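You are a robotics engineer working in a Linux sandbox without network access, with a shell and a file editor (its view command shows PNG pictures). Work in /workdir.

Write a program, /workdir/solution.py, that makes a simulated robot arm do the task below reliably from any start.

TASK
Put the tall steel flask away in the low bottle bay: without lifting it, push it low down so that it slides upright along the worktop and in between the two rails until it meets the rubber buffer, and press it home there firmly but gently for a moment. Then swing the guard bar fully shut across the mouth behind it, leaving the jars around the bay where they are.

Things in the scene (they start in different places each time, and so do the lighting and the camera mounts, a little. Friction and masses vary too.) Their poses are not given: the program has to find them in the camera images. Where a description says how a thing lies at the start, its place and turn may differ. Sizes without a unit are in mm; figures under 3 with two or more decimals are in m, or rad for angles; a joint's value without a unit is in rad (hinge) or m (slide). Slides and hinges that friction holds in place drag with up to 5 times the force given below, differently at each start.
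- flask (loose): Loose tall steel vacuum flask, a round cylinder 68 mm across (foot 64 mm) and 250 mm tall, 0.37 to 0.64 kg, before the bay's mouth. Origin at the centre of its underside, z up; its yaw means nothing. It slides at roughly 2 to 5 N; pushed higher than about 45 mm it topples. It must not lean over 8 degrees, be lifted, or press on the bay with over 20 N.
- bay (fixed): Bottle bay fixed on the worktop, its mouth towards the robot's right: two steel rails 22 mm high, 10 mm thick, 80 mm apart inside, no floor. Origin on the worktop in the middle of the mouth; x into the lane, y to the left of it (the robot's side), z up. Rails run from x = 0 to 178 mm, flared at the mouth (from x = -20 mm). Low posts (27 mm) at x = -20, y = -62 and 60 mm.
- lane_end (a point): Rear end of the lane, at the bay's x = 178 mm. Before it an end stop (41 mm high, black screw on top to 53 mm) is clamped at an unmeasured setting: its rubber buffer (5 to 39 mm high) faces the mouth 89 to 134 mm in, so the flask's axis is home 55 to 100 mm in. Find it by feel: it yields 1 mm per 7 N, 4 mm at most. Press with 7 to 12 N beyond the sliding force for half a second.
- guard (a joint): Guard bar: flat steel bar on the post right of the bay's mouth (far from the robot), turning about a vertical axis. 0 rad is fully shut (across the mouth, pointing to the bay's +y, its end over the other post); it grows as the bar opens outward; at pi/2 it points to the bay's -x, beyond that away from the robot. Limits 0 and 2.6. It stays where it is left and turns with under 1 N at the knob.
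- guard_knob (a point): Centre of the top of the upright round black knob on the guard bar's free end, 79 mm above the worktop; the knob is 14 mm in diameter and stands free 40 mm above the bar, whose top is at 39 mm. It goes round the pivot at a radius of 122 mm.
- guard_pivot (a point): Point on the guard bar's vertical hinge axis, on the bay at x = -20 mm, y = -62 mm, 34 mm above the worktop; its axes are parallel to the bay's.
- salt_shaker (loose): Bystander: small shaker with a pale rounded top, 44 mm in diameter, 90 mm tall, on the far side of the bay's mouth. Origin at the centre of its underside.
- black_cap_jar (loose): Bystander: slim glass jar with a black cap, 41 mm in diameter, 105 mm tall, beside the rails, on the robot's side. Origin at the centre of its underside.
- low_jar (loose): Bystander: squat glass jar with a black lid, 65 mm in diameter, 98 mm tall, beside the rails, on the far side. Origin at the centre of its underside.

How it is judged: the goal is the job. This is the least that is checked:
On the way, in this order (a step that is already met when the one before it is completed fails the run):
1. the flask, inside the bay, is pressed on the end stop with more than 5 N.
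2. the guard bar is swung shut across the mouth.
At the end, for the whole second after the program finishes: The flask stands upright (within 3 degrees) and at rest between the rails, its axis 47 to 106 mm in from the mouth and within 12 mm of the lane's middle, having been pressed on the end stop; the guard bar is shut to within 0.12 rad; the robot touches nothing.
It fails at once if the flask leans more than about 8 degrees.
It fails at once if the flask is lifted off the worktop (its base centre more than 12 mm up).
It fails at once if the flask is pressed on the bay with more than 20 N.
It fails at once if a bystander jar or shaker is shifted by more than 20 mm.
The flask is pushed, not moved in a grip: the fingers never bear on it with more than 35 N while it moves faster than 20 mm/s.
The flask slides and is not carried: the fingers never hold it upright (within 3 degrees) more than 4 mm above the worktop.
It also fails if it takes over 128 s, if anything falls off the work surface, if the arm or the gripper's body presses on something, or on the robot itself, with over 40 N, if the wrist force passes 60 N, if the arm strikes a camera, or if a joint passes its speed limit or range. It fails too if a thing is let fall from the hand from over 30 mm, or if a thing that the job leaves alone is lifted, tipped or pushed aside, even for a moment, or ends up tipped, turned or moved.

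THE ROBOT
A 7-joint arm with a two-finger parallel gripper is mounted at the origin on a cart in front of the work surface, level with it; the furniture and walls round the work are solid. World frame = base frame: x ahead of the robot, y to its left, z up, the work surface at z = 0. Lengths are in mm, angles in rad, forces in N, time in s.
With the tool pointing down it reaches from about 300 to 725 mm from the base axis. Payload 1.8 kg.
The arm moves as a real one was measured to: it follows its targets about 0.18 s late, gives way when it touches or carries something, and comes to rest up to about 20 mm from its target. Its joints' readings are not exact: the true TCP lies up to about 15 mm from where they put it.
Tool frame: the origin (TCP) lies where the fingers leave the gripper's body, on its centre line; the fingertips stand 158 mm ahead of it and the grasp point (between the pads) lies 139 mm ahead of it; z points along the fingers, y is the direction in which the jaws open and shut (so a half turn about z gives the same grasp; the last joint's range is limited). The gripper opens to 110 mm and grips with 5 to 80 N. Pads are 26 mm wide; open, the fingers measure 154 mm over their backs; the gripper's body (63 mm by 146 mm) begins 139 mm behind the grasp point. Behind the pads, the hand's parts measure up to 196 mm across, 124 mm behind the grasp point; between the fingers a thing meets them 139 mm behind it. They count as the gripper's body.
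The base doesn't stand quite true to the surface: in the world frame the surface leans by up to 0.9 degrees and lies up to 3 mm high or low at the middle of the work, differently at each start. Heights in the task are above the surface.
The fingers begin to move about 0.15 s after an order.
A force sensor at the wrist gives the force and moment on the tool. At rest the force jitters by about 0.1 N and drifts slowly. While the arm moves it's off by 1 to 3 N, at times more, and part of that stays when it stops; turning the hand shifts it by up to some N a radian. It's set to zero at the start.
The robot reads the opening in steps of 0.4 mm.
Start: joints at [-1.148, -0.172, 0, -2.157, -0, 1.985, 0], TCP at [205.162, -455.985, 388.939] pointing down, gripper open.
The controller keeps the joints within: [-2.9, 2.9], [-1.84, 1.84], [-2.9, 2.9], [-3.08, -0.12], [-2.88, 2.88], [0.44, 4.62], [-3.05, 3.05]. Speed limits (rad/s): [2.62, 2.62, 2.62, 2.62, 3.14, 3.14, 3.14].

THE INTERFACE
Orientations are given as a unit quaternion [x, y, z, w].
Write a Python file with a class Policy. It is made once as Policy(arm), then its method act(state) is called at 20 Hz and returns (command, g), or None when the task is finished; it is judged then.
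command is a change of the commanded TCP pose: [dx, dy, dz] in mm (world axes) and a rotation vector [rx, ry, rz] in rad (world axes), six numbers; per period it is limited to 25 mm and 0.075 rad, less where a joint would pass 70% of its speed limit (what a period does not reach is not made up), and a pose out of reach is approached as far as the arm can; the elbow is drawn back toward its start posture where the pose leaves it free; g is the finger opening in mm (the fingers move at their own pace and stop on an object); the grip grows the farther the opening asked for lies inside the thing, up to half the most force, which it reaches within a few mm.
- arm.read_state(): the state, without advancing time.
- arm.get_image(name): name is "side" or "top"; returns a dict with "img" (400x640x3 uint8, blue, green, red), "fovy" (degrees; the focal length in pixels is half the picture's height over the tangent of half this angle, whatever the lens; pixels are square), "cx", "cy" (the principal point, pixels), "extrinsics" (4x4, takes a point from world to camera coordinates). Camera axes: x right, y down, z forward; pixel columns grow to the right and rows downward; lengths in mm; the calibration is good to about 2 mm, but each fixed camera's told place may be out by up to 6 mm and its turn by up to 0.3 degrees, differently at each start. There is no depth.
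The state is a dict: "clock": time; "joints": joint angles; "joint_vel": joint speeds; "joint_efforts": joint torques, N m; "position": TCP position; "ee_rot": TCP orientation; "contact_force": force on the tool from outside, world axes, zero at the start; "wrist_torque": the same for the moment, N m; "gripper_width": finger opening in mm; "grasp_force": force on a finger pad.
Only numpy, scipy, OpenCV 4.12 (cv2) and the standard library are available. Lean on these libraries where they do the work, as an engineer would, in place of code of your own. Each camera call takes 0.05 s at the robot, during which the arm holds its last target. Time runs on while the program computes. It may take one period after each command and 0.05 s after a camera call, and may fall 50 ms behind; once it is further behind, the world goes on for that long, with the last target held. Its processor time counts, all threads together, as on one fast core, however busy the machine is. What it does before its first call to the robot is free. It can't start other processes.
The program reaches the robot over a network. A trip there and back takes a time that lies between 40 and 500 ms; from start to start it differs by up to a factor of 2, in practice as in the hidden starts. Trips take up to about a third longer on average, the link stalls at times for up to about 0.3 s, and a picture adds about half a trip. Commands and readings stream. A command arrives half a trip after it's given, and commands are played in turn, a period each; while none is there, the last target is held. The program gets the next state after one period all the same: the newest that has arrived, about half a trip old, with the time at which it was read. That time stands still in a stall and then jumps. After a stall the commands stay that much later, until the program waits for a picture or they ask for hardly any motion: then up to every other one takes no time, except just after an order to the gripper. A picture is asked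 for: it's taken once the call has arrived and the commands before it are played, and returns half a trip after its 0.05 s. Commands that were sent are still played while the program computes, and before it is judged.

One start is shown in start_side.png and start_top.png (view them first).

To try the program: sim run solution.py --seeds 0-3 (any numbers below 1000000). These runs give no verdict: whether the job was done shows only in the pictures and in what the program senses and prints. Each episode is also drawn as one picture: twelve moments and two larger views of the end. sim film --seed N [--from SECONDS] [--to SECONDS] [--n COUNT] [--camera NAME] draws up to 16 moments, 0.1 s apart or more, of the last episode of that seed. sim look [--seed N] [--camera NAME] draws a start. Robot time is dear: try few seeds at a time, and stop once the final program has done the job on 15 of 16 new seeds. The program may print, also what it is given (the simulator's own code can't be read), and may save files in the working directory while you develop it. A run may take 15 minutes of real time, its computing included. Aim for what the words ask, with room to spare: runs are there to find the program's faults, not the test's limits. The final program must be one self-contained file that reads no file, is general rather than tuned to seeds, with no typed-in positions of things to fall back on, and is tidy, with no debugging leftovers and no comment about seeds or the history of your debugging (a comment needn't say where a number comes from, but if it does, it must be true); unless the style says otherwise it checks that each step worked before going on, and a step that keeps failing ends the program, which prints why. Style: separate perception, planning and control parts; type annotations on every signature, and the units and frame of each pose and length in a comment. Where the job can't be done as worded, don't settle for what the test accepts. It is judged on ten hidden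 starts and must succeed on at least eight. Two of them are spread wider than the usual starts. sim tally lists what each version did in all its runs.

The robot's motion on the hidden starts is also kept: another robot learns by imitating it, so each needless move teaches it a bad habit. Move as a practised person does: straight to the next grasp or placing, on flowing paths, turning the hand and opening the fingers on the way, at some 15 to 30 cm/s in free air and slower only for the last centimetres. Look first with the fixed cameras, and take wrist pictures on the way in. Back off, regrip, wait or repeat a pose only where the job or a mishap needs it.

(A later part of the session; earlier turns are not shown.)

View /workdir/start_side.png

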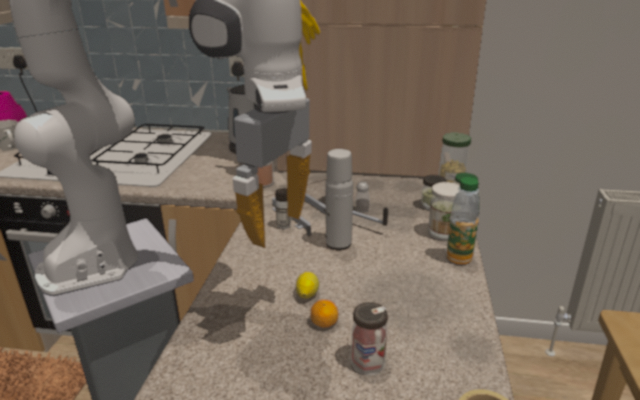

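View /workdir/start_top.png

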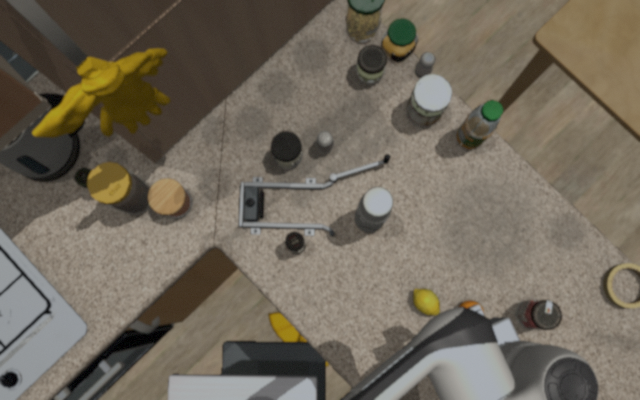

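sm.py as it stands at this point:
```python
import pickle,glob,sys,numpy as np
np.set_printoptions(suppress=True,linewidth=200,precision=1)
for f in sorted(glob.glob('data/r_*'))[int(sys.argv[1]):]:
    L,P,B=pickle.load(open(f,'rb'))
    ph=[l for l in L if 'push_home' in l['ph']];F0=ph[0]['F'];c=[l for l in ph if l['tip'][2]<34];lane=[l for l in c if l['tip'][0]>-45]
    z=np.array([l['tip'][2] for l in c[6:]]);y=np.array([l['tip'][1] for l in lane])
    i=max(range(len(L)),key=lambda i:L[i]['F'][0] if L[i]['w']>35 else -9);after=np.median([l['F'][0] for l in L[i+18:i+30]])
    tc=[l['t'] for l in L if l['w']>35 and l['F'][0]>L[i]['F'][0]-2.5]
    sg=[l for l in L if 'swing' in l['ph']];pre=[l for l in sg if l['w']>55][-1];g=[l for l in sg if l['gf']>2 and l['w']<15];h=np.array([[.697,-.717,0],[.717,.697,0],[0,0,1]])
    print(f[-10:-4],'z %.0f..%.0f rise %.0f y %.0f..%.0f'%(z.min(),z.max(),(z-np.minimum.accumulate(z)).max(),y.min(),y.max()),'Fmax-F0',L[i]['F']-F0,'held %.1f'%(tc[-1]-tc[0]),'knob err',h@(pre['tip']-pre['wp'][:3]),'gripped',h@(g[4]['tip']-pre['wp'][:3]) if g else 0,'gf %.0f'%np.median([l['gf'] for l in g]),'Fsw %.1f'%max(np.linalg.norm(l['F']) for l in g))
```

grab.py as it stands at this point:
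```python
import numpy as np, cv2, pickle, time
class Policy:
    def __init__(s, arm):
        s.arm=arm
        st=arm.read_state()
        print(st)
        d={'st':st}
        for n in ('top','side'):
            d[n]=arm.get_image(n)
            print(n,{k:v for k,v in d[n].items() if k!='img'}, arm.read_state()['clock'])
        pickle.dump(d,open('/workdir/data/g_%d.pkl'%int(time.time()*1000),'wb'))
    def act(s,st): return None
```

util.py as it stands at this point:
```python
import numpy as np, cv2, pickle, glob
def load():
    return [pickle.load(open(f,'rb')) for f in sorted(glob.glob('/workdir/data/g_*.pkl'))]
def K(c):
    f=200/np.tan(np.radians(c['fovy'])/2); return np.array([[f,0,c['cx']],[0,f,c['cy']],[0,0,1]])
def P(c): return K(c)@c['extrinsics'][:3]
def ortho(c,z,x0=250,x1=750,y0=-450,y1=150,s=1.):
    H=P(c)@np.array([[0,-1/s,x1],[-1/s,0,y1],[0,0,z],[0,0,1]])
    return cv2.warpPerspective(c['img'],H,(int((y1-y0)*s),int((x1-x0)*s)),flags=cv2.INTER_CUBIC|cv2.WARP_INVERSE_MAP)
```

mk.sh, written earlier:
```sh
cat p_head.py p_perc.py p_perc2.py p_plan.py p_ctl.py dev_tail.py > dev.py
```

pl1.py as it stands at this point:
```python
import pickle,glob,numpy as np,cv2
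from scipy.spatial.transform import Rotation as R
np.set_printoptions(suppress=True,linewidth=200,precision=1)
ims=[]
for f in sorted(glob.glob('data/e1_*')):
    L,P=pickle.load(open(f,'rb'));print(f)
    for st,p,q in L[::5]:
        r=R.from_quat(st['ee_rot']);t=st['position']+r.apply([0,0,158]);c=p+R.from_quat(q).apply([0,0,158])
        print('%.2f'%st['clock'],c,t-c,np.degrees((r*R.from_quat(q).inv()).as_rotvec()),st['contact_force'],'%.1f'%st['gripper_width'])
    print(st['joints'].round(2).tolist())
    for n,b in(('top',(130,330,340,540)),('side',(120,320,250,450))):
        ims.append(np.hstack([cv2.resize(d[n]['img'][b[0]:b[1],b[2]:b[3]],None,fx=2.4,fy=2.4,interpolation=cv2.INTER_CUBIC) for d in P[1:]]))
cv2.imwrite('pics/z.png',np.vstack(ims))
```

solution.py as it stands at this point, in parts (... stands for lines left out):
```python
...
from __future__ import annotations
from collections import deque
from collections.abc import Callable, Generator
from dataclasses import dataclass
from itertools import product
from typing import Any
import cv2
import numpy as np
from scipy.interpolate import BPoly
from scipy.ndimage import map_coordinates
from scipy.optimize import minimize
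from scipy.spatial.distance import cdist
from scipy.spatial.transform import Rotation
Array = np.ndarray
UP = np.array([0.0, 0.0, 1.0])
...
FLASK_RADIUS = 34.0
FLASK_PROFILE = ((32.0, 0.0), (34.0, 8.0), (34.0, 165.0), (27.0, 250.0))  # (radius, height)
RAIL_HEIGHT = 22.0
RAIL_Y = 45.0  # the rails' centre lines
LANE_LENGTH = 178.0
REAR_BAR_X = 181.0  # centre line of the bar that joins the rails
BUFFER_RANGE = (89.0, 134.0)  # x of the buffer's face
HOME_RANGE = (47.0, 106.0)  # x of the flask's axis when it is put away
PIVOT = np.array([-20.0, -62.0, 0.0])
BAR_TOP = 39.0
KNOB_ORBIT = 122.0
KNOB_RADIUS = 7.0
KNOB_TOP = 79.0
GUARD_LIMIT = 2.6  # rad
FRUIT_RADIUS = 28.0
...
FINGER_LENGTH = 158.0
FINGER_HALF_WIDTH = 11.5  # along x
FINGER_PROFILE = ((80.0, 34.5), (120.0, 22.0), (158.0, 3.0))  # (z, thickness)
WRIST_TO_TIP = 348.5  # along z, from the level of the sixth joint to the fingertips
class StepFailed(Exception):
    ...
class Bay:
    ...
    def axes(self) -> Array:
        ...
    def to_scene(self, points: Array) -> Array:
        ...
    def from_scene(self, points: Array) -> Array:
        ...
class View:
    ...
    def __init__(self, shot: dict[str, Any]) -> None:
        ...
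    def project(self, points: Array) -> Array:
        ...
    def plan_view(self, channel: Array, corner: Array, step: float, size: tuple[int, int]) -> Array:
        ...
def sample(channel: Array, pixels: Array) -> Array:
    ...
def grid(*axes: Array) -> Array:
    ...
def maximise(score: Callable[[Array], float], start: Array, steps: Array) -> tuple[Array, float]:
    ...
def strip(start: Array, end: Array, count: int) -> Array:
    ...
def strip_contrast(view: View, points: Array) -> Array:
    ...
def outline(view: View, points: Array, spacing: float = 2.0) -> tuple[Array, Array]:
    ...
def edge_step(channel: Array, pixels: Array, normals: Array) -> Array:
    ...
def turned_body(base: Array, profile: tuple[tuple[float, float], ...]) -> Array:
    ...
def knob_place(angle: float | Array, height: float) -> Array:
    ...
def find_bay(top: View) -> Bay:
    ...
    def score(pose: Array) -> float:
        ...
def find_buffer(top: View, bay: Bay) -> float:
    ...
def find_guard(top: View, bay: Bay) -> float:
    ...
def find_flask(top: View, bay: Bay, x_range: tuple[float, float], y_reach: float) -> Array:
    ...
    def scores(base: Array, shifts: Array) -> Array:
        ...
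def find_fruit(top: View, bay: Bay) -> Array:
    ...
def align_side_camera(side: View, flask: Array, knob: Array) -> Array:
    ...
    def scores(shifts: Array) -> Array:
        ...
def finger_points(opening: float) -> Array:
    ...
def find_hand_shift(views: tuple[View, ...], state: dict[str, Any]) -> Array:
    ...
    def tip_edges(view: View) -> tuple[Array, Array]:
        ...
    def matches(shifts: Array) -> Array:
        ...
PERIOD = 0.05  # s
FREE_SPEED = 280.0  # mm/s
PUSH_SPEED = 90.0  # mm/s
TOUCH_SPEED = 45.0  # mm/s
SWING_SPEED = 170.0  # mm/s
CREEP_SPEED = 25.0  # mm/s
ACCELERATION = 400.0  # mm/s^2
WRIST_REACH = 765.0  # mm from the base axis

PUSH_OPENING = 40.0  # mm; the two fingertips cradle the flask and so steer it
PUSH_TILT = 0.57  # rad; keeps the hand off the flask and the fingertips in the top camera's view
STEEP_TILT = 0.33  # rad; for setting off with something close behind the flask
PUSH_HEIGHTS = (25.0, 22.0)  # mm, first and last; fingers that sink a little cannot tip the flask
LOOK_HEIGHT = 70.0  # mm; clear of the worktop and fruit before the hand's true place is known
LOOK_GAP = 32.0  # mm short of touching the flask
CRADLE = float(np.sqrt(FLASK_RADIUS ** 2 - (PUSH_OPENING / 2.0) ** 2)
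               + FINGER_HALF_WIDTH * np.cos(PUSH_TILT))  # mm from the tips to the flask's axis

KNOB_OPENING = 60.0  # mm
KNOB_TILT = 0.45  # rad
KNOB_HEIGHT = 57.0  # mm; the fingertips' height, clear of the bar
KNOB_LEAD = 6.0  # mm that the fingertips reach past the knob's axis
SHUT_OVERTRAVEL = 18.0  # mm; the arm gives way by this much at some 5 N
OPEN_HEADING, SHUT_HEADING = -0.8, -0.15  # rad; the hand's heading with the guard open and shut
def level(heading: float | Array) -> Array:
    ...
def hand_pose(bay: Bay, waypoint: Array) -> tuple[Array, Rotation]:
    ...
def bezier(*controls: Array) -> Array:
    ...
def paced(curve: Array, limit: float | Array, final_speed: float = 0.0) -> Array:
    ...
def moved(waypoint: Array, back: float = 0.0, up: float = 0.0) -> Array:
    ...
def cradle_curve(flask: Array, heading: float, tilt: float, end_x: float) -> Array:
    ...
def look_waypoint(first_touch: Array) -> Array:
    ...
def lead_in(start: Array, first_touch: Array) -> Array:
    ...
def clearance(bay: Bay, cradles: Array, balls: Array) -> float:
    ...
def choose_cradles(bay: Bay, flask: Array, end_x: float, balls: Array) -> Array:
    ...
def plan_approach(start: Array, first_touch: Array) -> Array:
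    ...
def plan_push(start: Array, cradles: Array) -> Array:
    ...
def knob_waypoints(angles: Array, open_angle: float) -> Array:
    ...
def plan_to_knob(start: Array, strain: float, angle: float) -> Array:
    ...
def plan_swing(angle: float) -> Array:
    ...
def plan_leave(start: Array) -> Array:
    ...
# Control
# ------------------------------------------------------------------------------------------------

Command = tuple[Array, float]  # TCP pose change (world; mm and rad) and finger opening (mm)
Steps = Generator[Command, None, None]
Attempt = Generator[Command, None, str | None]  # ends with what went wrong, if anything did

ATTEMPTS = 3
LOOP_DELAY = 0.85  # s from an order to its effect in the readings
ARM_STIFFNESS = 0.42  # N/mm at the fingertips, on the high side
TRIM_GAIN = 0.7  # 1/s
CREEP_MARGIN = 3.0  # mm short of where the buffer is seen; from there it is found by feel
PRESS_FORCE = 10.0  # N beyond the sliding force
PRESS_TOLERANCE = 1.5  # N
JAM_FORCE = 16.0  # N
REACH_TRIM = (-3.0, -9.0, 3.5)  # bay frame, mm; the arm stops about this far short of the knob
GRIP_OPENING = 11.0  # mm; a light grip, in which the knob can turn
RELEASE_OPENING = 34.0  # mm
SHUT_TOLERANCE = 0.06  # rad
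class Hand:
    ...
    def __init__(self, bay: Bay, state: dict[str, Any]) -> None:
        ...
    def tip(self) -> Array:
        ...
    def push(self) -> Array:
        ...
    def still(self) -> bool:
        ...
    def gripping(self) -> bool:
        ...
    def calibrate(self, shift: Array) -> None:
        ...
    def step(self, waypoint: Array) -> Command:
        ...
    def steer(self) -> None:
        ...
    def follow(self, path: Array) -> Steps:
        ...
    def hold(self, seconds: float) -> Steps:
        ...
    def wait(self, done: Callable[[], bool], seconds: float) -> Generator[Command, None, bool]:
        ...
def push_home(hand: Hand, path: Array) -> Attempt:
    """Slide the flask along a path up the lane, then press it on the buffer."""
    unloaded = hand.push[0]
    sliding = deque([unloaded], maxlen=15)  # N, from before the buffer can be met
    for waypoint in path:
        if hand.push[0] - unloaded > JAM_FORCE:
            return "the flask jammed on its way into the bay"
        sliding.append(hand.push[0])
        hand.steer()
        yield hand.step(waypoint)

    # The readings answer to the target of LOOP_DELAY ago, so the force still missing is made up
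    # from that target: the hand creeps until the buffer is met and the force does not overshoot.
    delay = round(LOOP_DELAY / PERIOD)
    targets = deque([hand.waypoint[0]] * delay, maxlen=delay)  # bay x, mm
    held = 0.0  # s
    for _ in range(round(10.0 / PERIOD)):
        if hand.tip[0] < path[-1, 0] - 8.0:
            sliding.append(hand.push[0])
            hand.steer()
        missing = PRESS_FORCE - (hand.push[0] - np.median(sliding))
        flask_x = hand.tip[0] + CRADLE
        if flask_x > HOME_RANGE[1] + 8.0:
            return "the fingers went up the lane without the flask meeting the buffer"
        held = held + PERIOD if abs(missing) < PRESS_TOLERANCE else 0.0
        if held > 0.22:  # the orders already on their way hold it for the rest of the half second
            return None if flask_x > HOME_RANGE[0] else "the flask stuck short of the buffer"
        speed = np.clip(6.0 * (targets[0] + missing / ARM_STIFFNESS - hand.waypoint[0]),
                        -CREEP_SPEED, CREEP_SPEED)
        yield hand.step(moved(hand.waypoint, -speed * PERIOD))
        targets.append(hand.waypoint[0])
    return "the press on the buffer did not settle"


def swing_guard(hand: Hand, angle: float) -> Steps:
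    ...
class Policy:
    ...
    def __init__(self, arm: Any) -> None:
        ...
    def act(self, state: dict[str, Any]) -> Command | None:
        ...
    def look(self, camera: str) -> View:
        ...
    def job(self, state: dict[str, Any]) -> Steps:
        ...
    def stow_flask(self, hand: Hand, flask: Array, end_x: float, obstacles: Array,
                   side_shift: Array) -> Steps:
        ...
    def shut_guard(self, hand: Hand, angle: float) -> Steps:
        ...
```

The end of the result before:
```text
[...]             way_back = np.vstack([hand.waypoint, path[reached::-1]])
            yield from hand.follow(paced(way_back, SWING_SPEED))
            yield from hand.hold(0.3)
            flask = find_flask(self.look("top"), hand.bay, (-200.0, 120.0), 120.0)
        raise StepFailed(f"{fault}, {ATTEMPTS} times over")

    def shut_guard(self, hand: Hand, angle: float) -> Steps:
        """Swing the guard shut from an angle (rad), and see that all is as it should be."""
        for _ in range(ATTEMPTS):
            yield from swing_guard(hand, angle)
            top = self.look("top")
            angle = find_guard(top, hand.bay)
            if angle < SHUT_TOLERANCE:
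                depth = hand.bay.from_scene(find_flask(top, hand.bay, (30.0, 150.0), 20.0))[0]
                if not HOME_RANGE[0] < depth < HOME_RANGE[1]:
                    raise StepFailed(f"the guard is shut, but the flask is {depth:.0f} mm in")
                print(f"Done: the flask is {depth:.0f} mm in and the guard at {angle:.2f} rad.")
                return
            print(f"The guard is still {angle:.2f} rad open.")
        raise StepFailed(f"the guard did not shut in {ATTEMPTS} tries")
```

```bash
cd /workdir; sed -i 's/\bmoved\b/offset/g' p_perc.py p_perc2.py; python3 - <<'E'
def rep(f,a,b):
    s=open(f).read();assert a in s,a
    open(f,'w').write(s.replace(a,b))
rep('p_plan.py','# mm, first and last; fingers that sink a little cannot tip the flask','# mm, first and last; rising fingers would tend to tip the flask')
rep('p_ctl.py','HOME_RANGE[1] + 8.0','HOME_RANGE[1] + 12.0')
rep('p_ctl.py','''            return None if flask_x > HOME_RANGE[0] else "the flask stuck short of the buffer"
''','''            if flask_x < HOME_RANGE[0]:
                return "the flask stuck short of the buffer"
            print(f"Pressed home with {PRESS_FORCE - missing:.1f} N beyond the sliding force.")
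            return None
''')
rep('p_ctl.py','ATTEMPTS = 3\n','ATTEMPTS = 3  # for each of the two steps\n')
E
sh mk.sh; awk 'length>100{print NR": "$0}' solution.py; sed 's/WRIST_REACH = 765.0/WRIST_REACH = 690.0/' dev.py > lean.py; sim run lean.py --seeds 117; python3 sm.py -1; sim run solution.py --seeds 1000-1003
```

```text
seed 117: ran (21.32 s, 0.14 s of it while the program computed)
  peaks (forces smoothed over 0.04 s; joint_speed as a share of its limit): {'wrist_N': 10.2, 'joint_speed': 0.4}
  printed:
    Pressed home with 9.3 N beyond the sliding force.
    Done: the flask is 94 mm in and the guard at 0.01 rad.
    /workdir/data/r_1799214665313.pkl [ 0.77 12.04 -0.27]
    {'bay': [0.59], 'flask': [0.59], 'guard': [0.7, 1.32], 'side': [1.02], 'scene': [509.07, -246.9, 1.51, -117.75, 15.49, 1.83, 96.0], 'gap': [58.0], 'hand': [0.56, 0.48], 'press': [99.7, 0.4, 0.7], 'grasp': [-1.67, -2.71, 1.72], 'shut': [-11.2, 55.3, 57.7, 5.5, -2.0, 0.3, 14.3]}
seed 117 drawn, picture: /workdir/pics/film_32_117.png
1 run
665313 z 18..26 rise 2 y -10..3 Fmax-F0 [10.1 -0.4 -0.4] held 1.8 knob err [2.1 2.8 0.7] gripped [ 0.8 -3.1  1.8] gf 14 Fsw 9.3
seed 1000: ran (22.93 s, 0.06 s of it while the program computed)
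  peaks (forces smoothed over 0.04 s; joint_speed as a share of its limit): {'wrist_N': 11.24, 'joint_speed': 0.3}
  printed:
    Pressed home with 8.9 N beyond the sliding force.
    Done: the flask is 99 mm in and the guard at -0.00 rad.
seed 1001: ran (23.01 s)
  peaks (forces smoothed over 0.04 s; joint_speed as a share of its limit): {'wrist_N': 9.99, 'joint_speed': 0.39}
  printed:
    Pressed home with 8.7 N beyond the sliding force.
    Done: the flask is 67 mm in and the guard at -0.00 rad.
seed 1002: ran (22.65 s, 0.05 s of it while the program computed)
  peaks (forces smoothed over 0.04 s; joint_speed as a share of its limit): {'wrist_N': 10.57, 'joint_speed': 0.3}
  printed:
    Pressed home with 9.0 N beyond the sliding force.
    Done: the flask is 69 mm in and the guard at -0.00 rad.
seed 1003: ran (23.06 s, 0.05 s of it while the program computed)
  peaks (forces smoothed over 0.04 s; joint_speed as a share of its limit): {'wrist_N': 10.91, 'joint_speed': 0.3}
  printed:
    Pressed home with 9.0 N beyond the sliding force.
    Done: the flask is 99 mm in and the guard at 0.01 rad.
seed 1000 drawn, picture: /workdir/pics/film_36_1000.png
seed 1001 drawn, picture: /workdir/pics/film_36_1001.png
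seed 1002 drawn, picture: /workdir/pics/film_36_1002.png
seed 1003 drawn, picture: /workdir/pics/film_36_1003.png
4 run
```

```bash
cd /workdir; python3 - <<'E'
import pickle,glob,numpy as np
for f in sorted(glob.glob('data/r_*'))[1:]:
    L=pickle.load(open(f,'rb'))[0];ph=[l for l in L if 'push_home' in l['ph']];e=ph[-1]['tip'][0];F0=ph[0]['F'][0]
    s=[l for l in ph if e-60<l['tip'][0]<e-12];sl=[l for l in ph if e-9<l['tip'][0]<e-3.5];p=[l for l in ph if l['tip'][0]>e-2.5]
    i=[k for k,l in enumerate(L) if l is ph[-1]][0];aft=np.median([l['F'][0] for l in L[i+22:i+34]])
    k=np.polyfit([l['gf'] for l in p],[l['F'][0]-F0 for l in p],1)
    m=lambda a,key:np.median([l['gf'] if key else l['F'][0]-F0 for l in a])
    print('slide F %.1f gf %.2f | slow F %.1f gf %.2f | press F %.1f gf %.2f | F=%.2f gf+%.1f -> slide %.1f | after %.1f'%(m(s,0),m(s,1),m(sl,0),m(sl,1),m(p[-4:],0),m(p[-4:],1),*k,k[0]*m(s,1),aft-F0))
E
```

```text
slide F 1.4 gf 0.99 | slow F 1.0 gf 0.96 | press F 9.7 gf 4.77 | F=2.21 gf+-0.7 -> slide 2.2 | after -0.8
slide F 1.1 gf 0.81 | slow F 1.2 gf 0.87 | press F 9.7 gf 4.56 | F=2.24 gf+-0.6 -> slide 1.8 | after -0.8
slide F 0.9 gf 0.73 | slow F 1.0 gf 0.75 | press F 10.6 gf 4.92 | F=2.24 gf+-0.5 -> slide 1.6 | after 0.2
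slide F 1.3 gf 0.76 | slow F 1.2 gf 0.69 | press F 10.8 gf 5.23 | F=1.84 gf+1.0 -> slide 1.4 | after 0.4
slide F -1.1 gf 0.91 | slow F -0.8 gf 0.97 | press F 7.9 gf 5.93 | F=1.69 gf+-2.0 -> slide 1.5 | after -3.0
slide F 1.9 gf 1.13 | slow F 1.9 gf 1.07 | press F 10.8 gf 5.12 | F=2.29 gf+-0.7 -> slide 2.6 | after -0.1
slide F 1.2 gf 0.78 | slow F 1.6 gf 0.92 | press F 10.1 gf 4.61 | F=2.22 gf+-0.3 -> slide 1.7 | after 0.1
slide F 0.4 gf 0.70 | slow F 0.5 gf 0.71 | press F 9.2 gf 4.76 | F=2.15 gf+-1.0 -> slide 1.5 | after -1.1
slide F 0.4 gf 0.87 | slow F 0.6 gf 0.76 | press F 9.3 gf 4.53 | F=2.29 gf+-1.1 -> slide 2.0 | after -0.1
```

```bash
cd /workdir; for r in 1004-1007 1008-1011 1012-1015; do sim run solution.py --seeds $r | grep -v -e drawn -e printed; done; sim tally | tail -4; python3 - <<'E'
import cv2,glob,numpy as np
T=[]
for s in range(1000,1016):
    im=cv2.imread(glob.glob('pics/film_*_%d.png'%s)[0])[675+110:675+330,130:430];im=cv2.resize(im,None,fx=1.5,fy=1.5,interpolation=cv2.INTER_CUBIC);cv2.putText(im,str(s),(5,20),0,.7,(0,0,255),2);T.append(im)
cv2.imwrite('pics/z.png',np.vstack([np.hstack(T[i:i+4]) for i in range(0,16,4)]))
E
```

View /workdir/pics/z.png

```text
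seed 1004: ran (22.97 s, 0.05 s of it while the program computed)
  peaks (forces smoothed over 0.04 s; joint_speed as a share of its limit): {'wrist_N': 10.67, 'joint_speed': 0.31}
    Pressed home with 9.1 N beyond the sliding force.
    Done: the flask is 88 mm in and the guard at -0.01 rad.
seed 1005: ran (23.7 s, 0.05 s of it while the program computed)
  peaks (forces smoothed over 0.04 s; joint_speed as a share of its limit): {'wrist_N': 11.97, 'joint_speed': 0.32}
    Pressed home with 9.2 N beyond the sliding force.
    Done: the flask is 79 mm in and the guard at -0.02 rad.
seed 1006: ran (21.34 s)
  peaks (forces smoothed over 0.04 s; joint_speed as a share of its limit): {'wrist_N': 11.08, 'joint_speed': 0.32}
    Pressed home with 9.0 N beyond the sliding force.
    Done: the flask is 59 mm in and the guard at 0.01 rad.
seed 1007: ran (22.8 s, 0.06 s of it while the program computed)
  peaks (forces smoothed over 0.04 s; joint_speed as a share of its limit): {'wrist_N': 11.21, 'joint_speed': 0.3}
    Pressed home with 8.9 N beyond the sliding force.
    Done: the flask is 85 mm in and the guard at -0.01 rad.
4 run
seed 1008: ran (21.07 s)
  peaks (forces smoothed over 0.04 s; joint_speed as a share of its limit): {'wrist_N': 10.49, 'joint_speed': 0.31}
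    Pressed home with 9.2 N beyond the sliding force.
    Done: the flask is 86 mm in and the guard at -0.00 rad.
seed 1009: ran (21.62 s, 0.05 s of it while the program computed)
  peaks (forces smoothed over 0.04 s; joint_speed as a share of its limit): {'wrist_N': 10.84, 'joint_speed': 0.32}
    Pressed home with 8.8 N beyond the sliding force.
    Done: the flask is 55 mm in and the guard at 0.01 rad.
seed 1010: ran (21.88 s, 0.05 s of it while the program computed)
  peaks (forces smoothed over 0.04 s; joint_speed as a share of its limit): {'wrist_N': 9.94, 'joint_speed': 0.3}
    Pressed home with 8.8 N beyond the sliding force.
    Done: the flask is 99 mm in and the guard at -0.00 rad.
seed 1011: ran (21.22 s, 0.05 s of it while the program computed)
  peaks (forces smoothed over 0.04 s; joint_speed as a share of its limit): {'wrist_N': 10.73, 'joint_speed': 0.31}
    Pressed home with 9.2 N beyond the sliding force.
    Done: the flask is 54 mm in and the guard at -0.00 rad.
4 run
seed 1012: ran (23.09 s)
  peaks (forces smoothed over 0.04 s; joint_speed as a share of its limit): {'wrist_N': 10.68, 'joint_speed': 0.28}
    Pressed home with 8.8 N beyond the sliding force.
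    Done: the flask is 89 mm in and the guard at -0.01 rad.
seed 1013: ran (22.52 s, 0.05 s of it while the program computed)
  peaks (forces smoothed over 0.04 s; joint_speed as a share of its limit): {'wrist_N': 10.73, 'joint_speed': 0.39}
    Pressed home with 8.8 N beyond the sliding force.
    Done: the flask is 92 mm in and the guard at -0.00 rad.
seed 1014: ran (21.37 s, 0.05 s of it while the program computed)
  peaks (forces smoothed over 0.04 s; joint_speed as a share of its limit): {'wrist_N': 10.09, 'joint_speed': 0.26}
    Pressed home with 8.9 N beyond the sliding force.
    Done: the flask is 105 mm in and the guard at -0.05 rad.
seed 1015: ran (20.84 s)
  peaks (forces smoothed over 0.04 s; joint_speed as a share of its limit): {'wrist_N': 11.46, 'joint_speed': 0.26}
    Pressed home with 9.2 N beyond the sliding force.
    Done: the flask is 80 mm in and the guard at -0.00 rad.
4 run
version 7, dev.py: 1 runs, on seeds 126; peak wrist force 11 N, highest fall 0 mm, largest shift of a thing to be left alone 0 mm
version 8, inject.py: 1 runs, on seeds 7; peak wrist force 11 N, highest fall 0 mm, largest shift of a thing to be left alone 0 mm
version 9, lean.py: 1 runs, on seeds 117; peak wrist force 10 N, highest fall 0 mm, largest shift of a thing to be left alone 0 mm
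version 10, solution.py as it stands: 16 runs, on seeds 1000-1015; peak wrist force 12 N, highest fall 0 mm, largest shift of a thing to be left alone 0 mm
```

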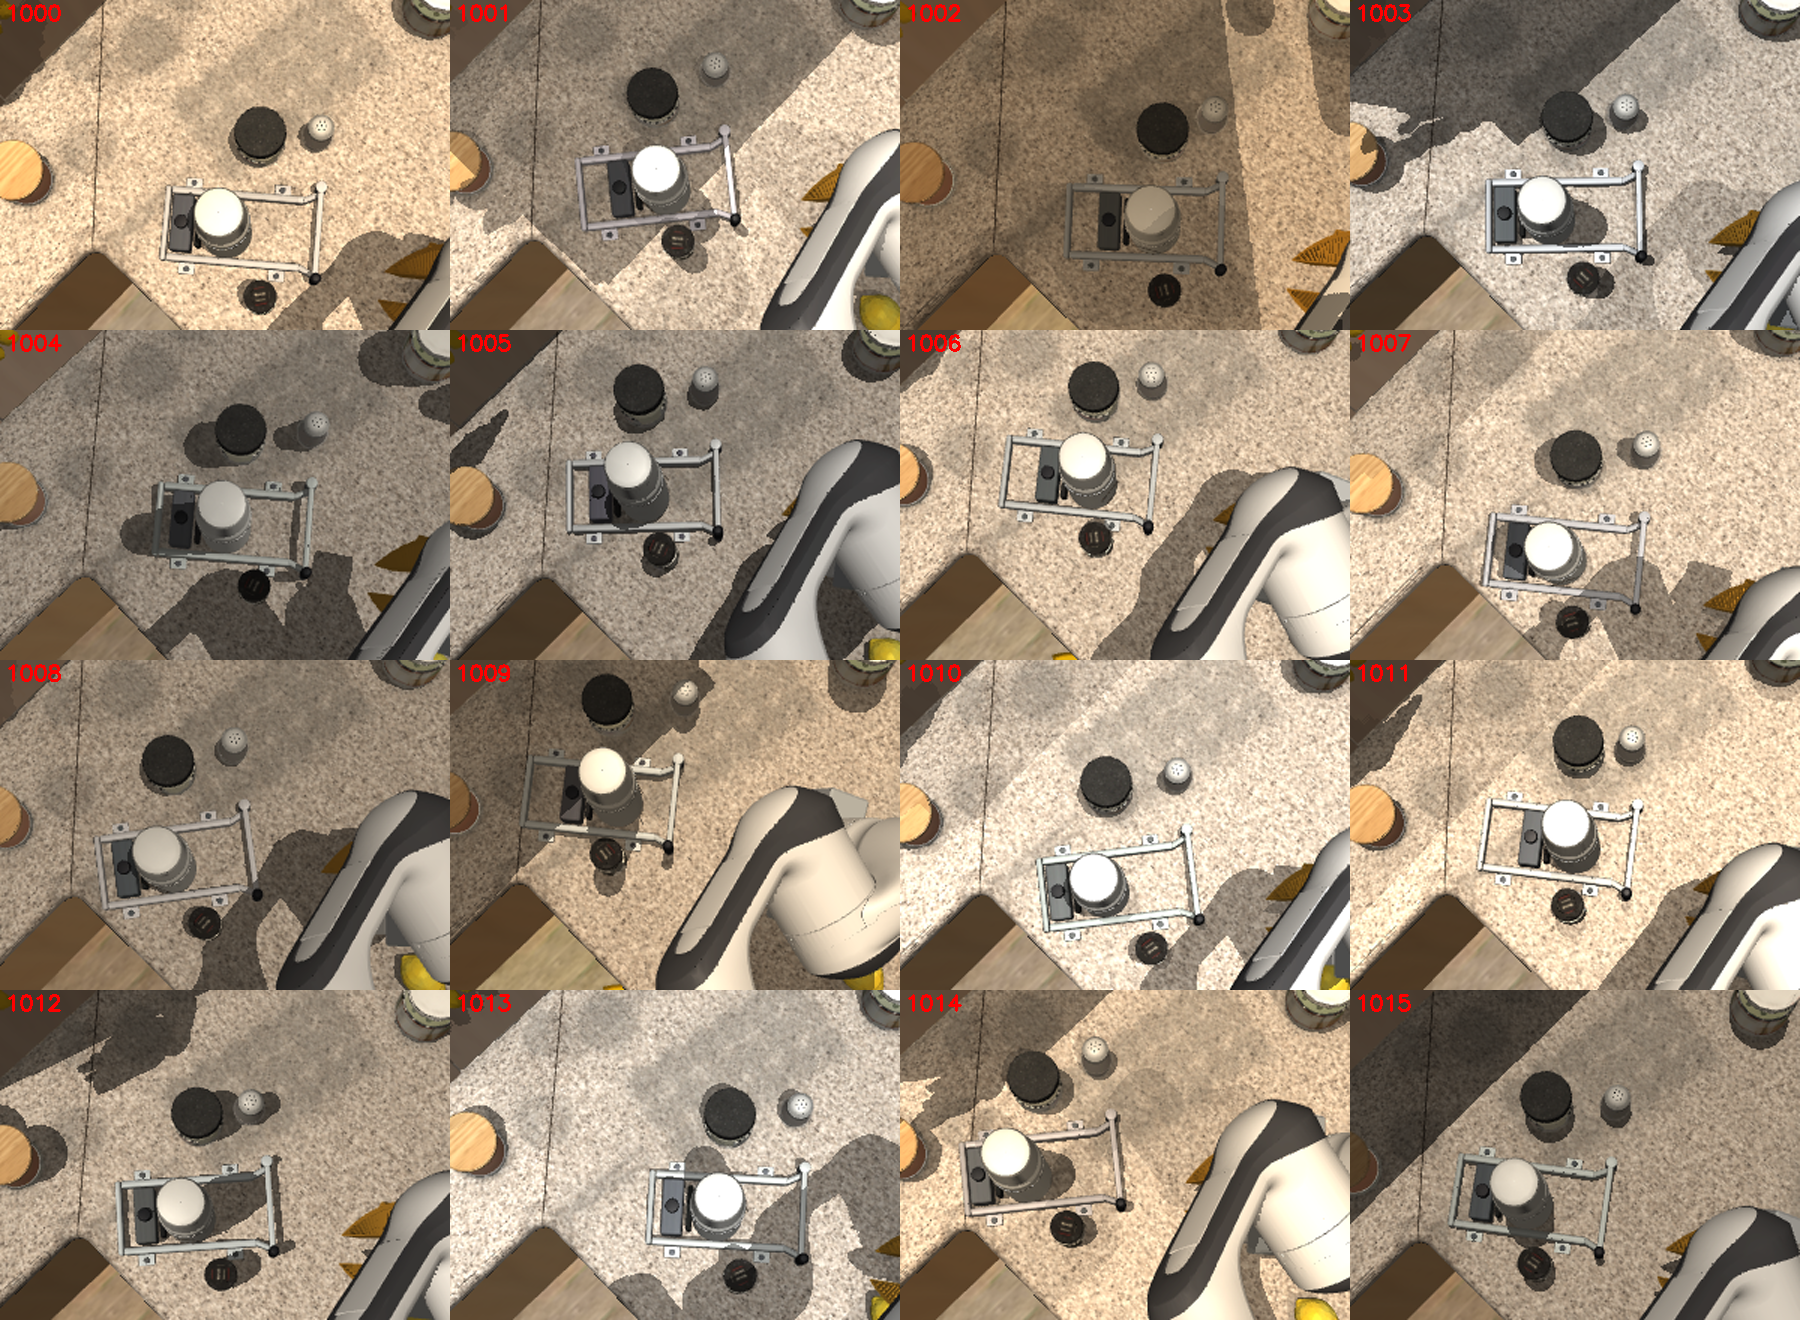

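```bash
cd /workdir; sim run grab.py --seeds 1014 | grep ^seed; cat > bx.py <<'E'
from solution import *
import util
np.set_printoptions(suppress=True,linewidth=200,precision=2)
z=22.
parts=[strip([REAR_BAR_X,-37,z],[REAR_BAR_X,37,z],30),np.concatenate([strip([-3.,46,z],[-18.,57,z],8),strip([-3.,-46,z],[-18.,-57,z],8)],1)]
D=util.load()
for i,d in enumerate(D):
    v=View(d['top']);b=find_bay(v);a=find_guard(v,b);xs=np.arange(-12,12.1,.5)
    k=knob_place(a,65.);G=grid(np.arange(-12,12,.5),np.arange(-12,12,.5),np.zeros(1));ring=turned_body(np.zeros(3),((4,0.),))
    dk=G[sample(v.light,v.project(b.to_scene(k+G[:,None]+ring))).mean(1).argmin()]
    print(i,'buf %.0f'%find_buffer(v,b),'best dx rear/flare',[xs[np.argmax([strip_contrast(v,b.to_scene(p+[x,0,0])) for x in xs])].item() for p in parts],'knob off',dk[:2])
xs=np.arange(-24,25,3.)
print(xs);print(np.array([[strip_contrast(v,b.to_scene(p+[x,0,0])) for x in xs] for p in parts]))
E
python3 bx.py
```

```text
seed 1014: ran (2.5 s)
0 buf 124 best dx rear/flare [0.0, 0.0] knob off [2.  0.5]
1 buf 89 best dx rear/flare [0.5, -2.0] knob off [0.  1.5]
2 buf 106 best dx rear/flare [0.5, -3.0] knob off [0.  0.5]
3 buf 89 best dx rear/flare [0.0, -1.0] knob off [2.  1.5]
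4 buf 116 best dx rear/flare [0.0, 0.0] knob off [2.  1.5]
5 buf 122 best dx rear/flare [0.0, 0.5] knob off [2. 1.]
6 buf 118 best dx rear/flare [0.0, -1.5] knob off [0. 1.]
7 buf 100 best dx rear/flare [0.5, -1.0] knob off [1.5 2. ]
8 buf 103 best dx rear/flare [0.0, 0.0] knob off [2.5 1.5]
9 buf 106 best dx rear/flare [0.5, 0.0] knob off [2.  1.5]
10 buf 100 best dx rear/flare [0.0, -0.5] knob off [1.5 2. ]
11 buf 134 best dx rear/flare [0.0, 0.5] knob off [2.5 2. ]
12 buf 95 best dx rear/flare [0.5, 0.0] knob off [2. 1.]
13 buf 102 best dx rear/flare [0.5, -0.5] knob off [1.5 1.5]
14 buf 130 best dx rear/flare [0.0, -1.0] knob off [3. 2.]
15 buf 119 best dx rear/flare [0.5, 0.0] knob off [3.  1.5]
16 buf 130 best dx rear/flare [0.5, -2.0] knob off [0.5 1.5]
17 buf 100 best dx rear/flare [0.0, -1.0] knob off [1.  1.5]
18 buf 134 best dx rear/flare [-2.5, 3.5] knob off [4.5 5.5]
[-24. -21. -18. -15. -12.  -9.  -6.  -3.   0.   3.   6.   9.  12.  15.  18.  21.  24.]
[[ 0.31  0.19  0.03  0.03  0.07  0.14  0.16  0.17  0.14  0.09  0.05 -0.12 -0.2  -0.22 -0.19 -0.14 -0.08]
 [-0.   -0.06 -0.18 -0.29 -0.33 -0.25 -0.01  0.32  0.54  0.61  0.57  0.43  0.26  0.13  0.03 -0.04 -0.11]]
```

```bash
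cd /workdir; mkdir -p dev; for f in *.py mk.sh; do [ $f = solution.py ] || mv $f dev/; done; rm -rf __pycache__; grep -n -i -E "dbg|seed|open\(|pickle" solution.py; python3 - <<'E'
import ast,re
s=open('solution.py').read();t=ast.parse(s)
print('unannotated',[f.name for f in ast.walk(t) if isinstance(f,ast.FunctionDef) and (f.returns is None or any(a.annotation is None and a.arg!='self' for a in f.args.args))])
print('unused',[n for n in set(re.findall(r'\b[A-Z_]{3,}\b',s))|{'product','cdist','deque','BPoly'} if len(re.findall(r'\b'+n+r'\b',s))==1])
E
wc -l solution.py; sim tally | tail -1
```

```text
unannotated []
unused ['WARP_INVERSE_MAP', 'TM_CCORR', 'BORDER_REPLICATE', 'INTER_LINEAR']
749 solution.py
version 10, solution.py as it stands: 16 runs, on seeds 1000-1015; peak wrist force 12 N, highest fall 0 mm, largest shift of a thing to be left alone 0 mm
```

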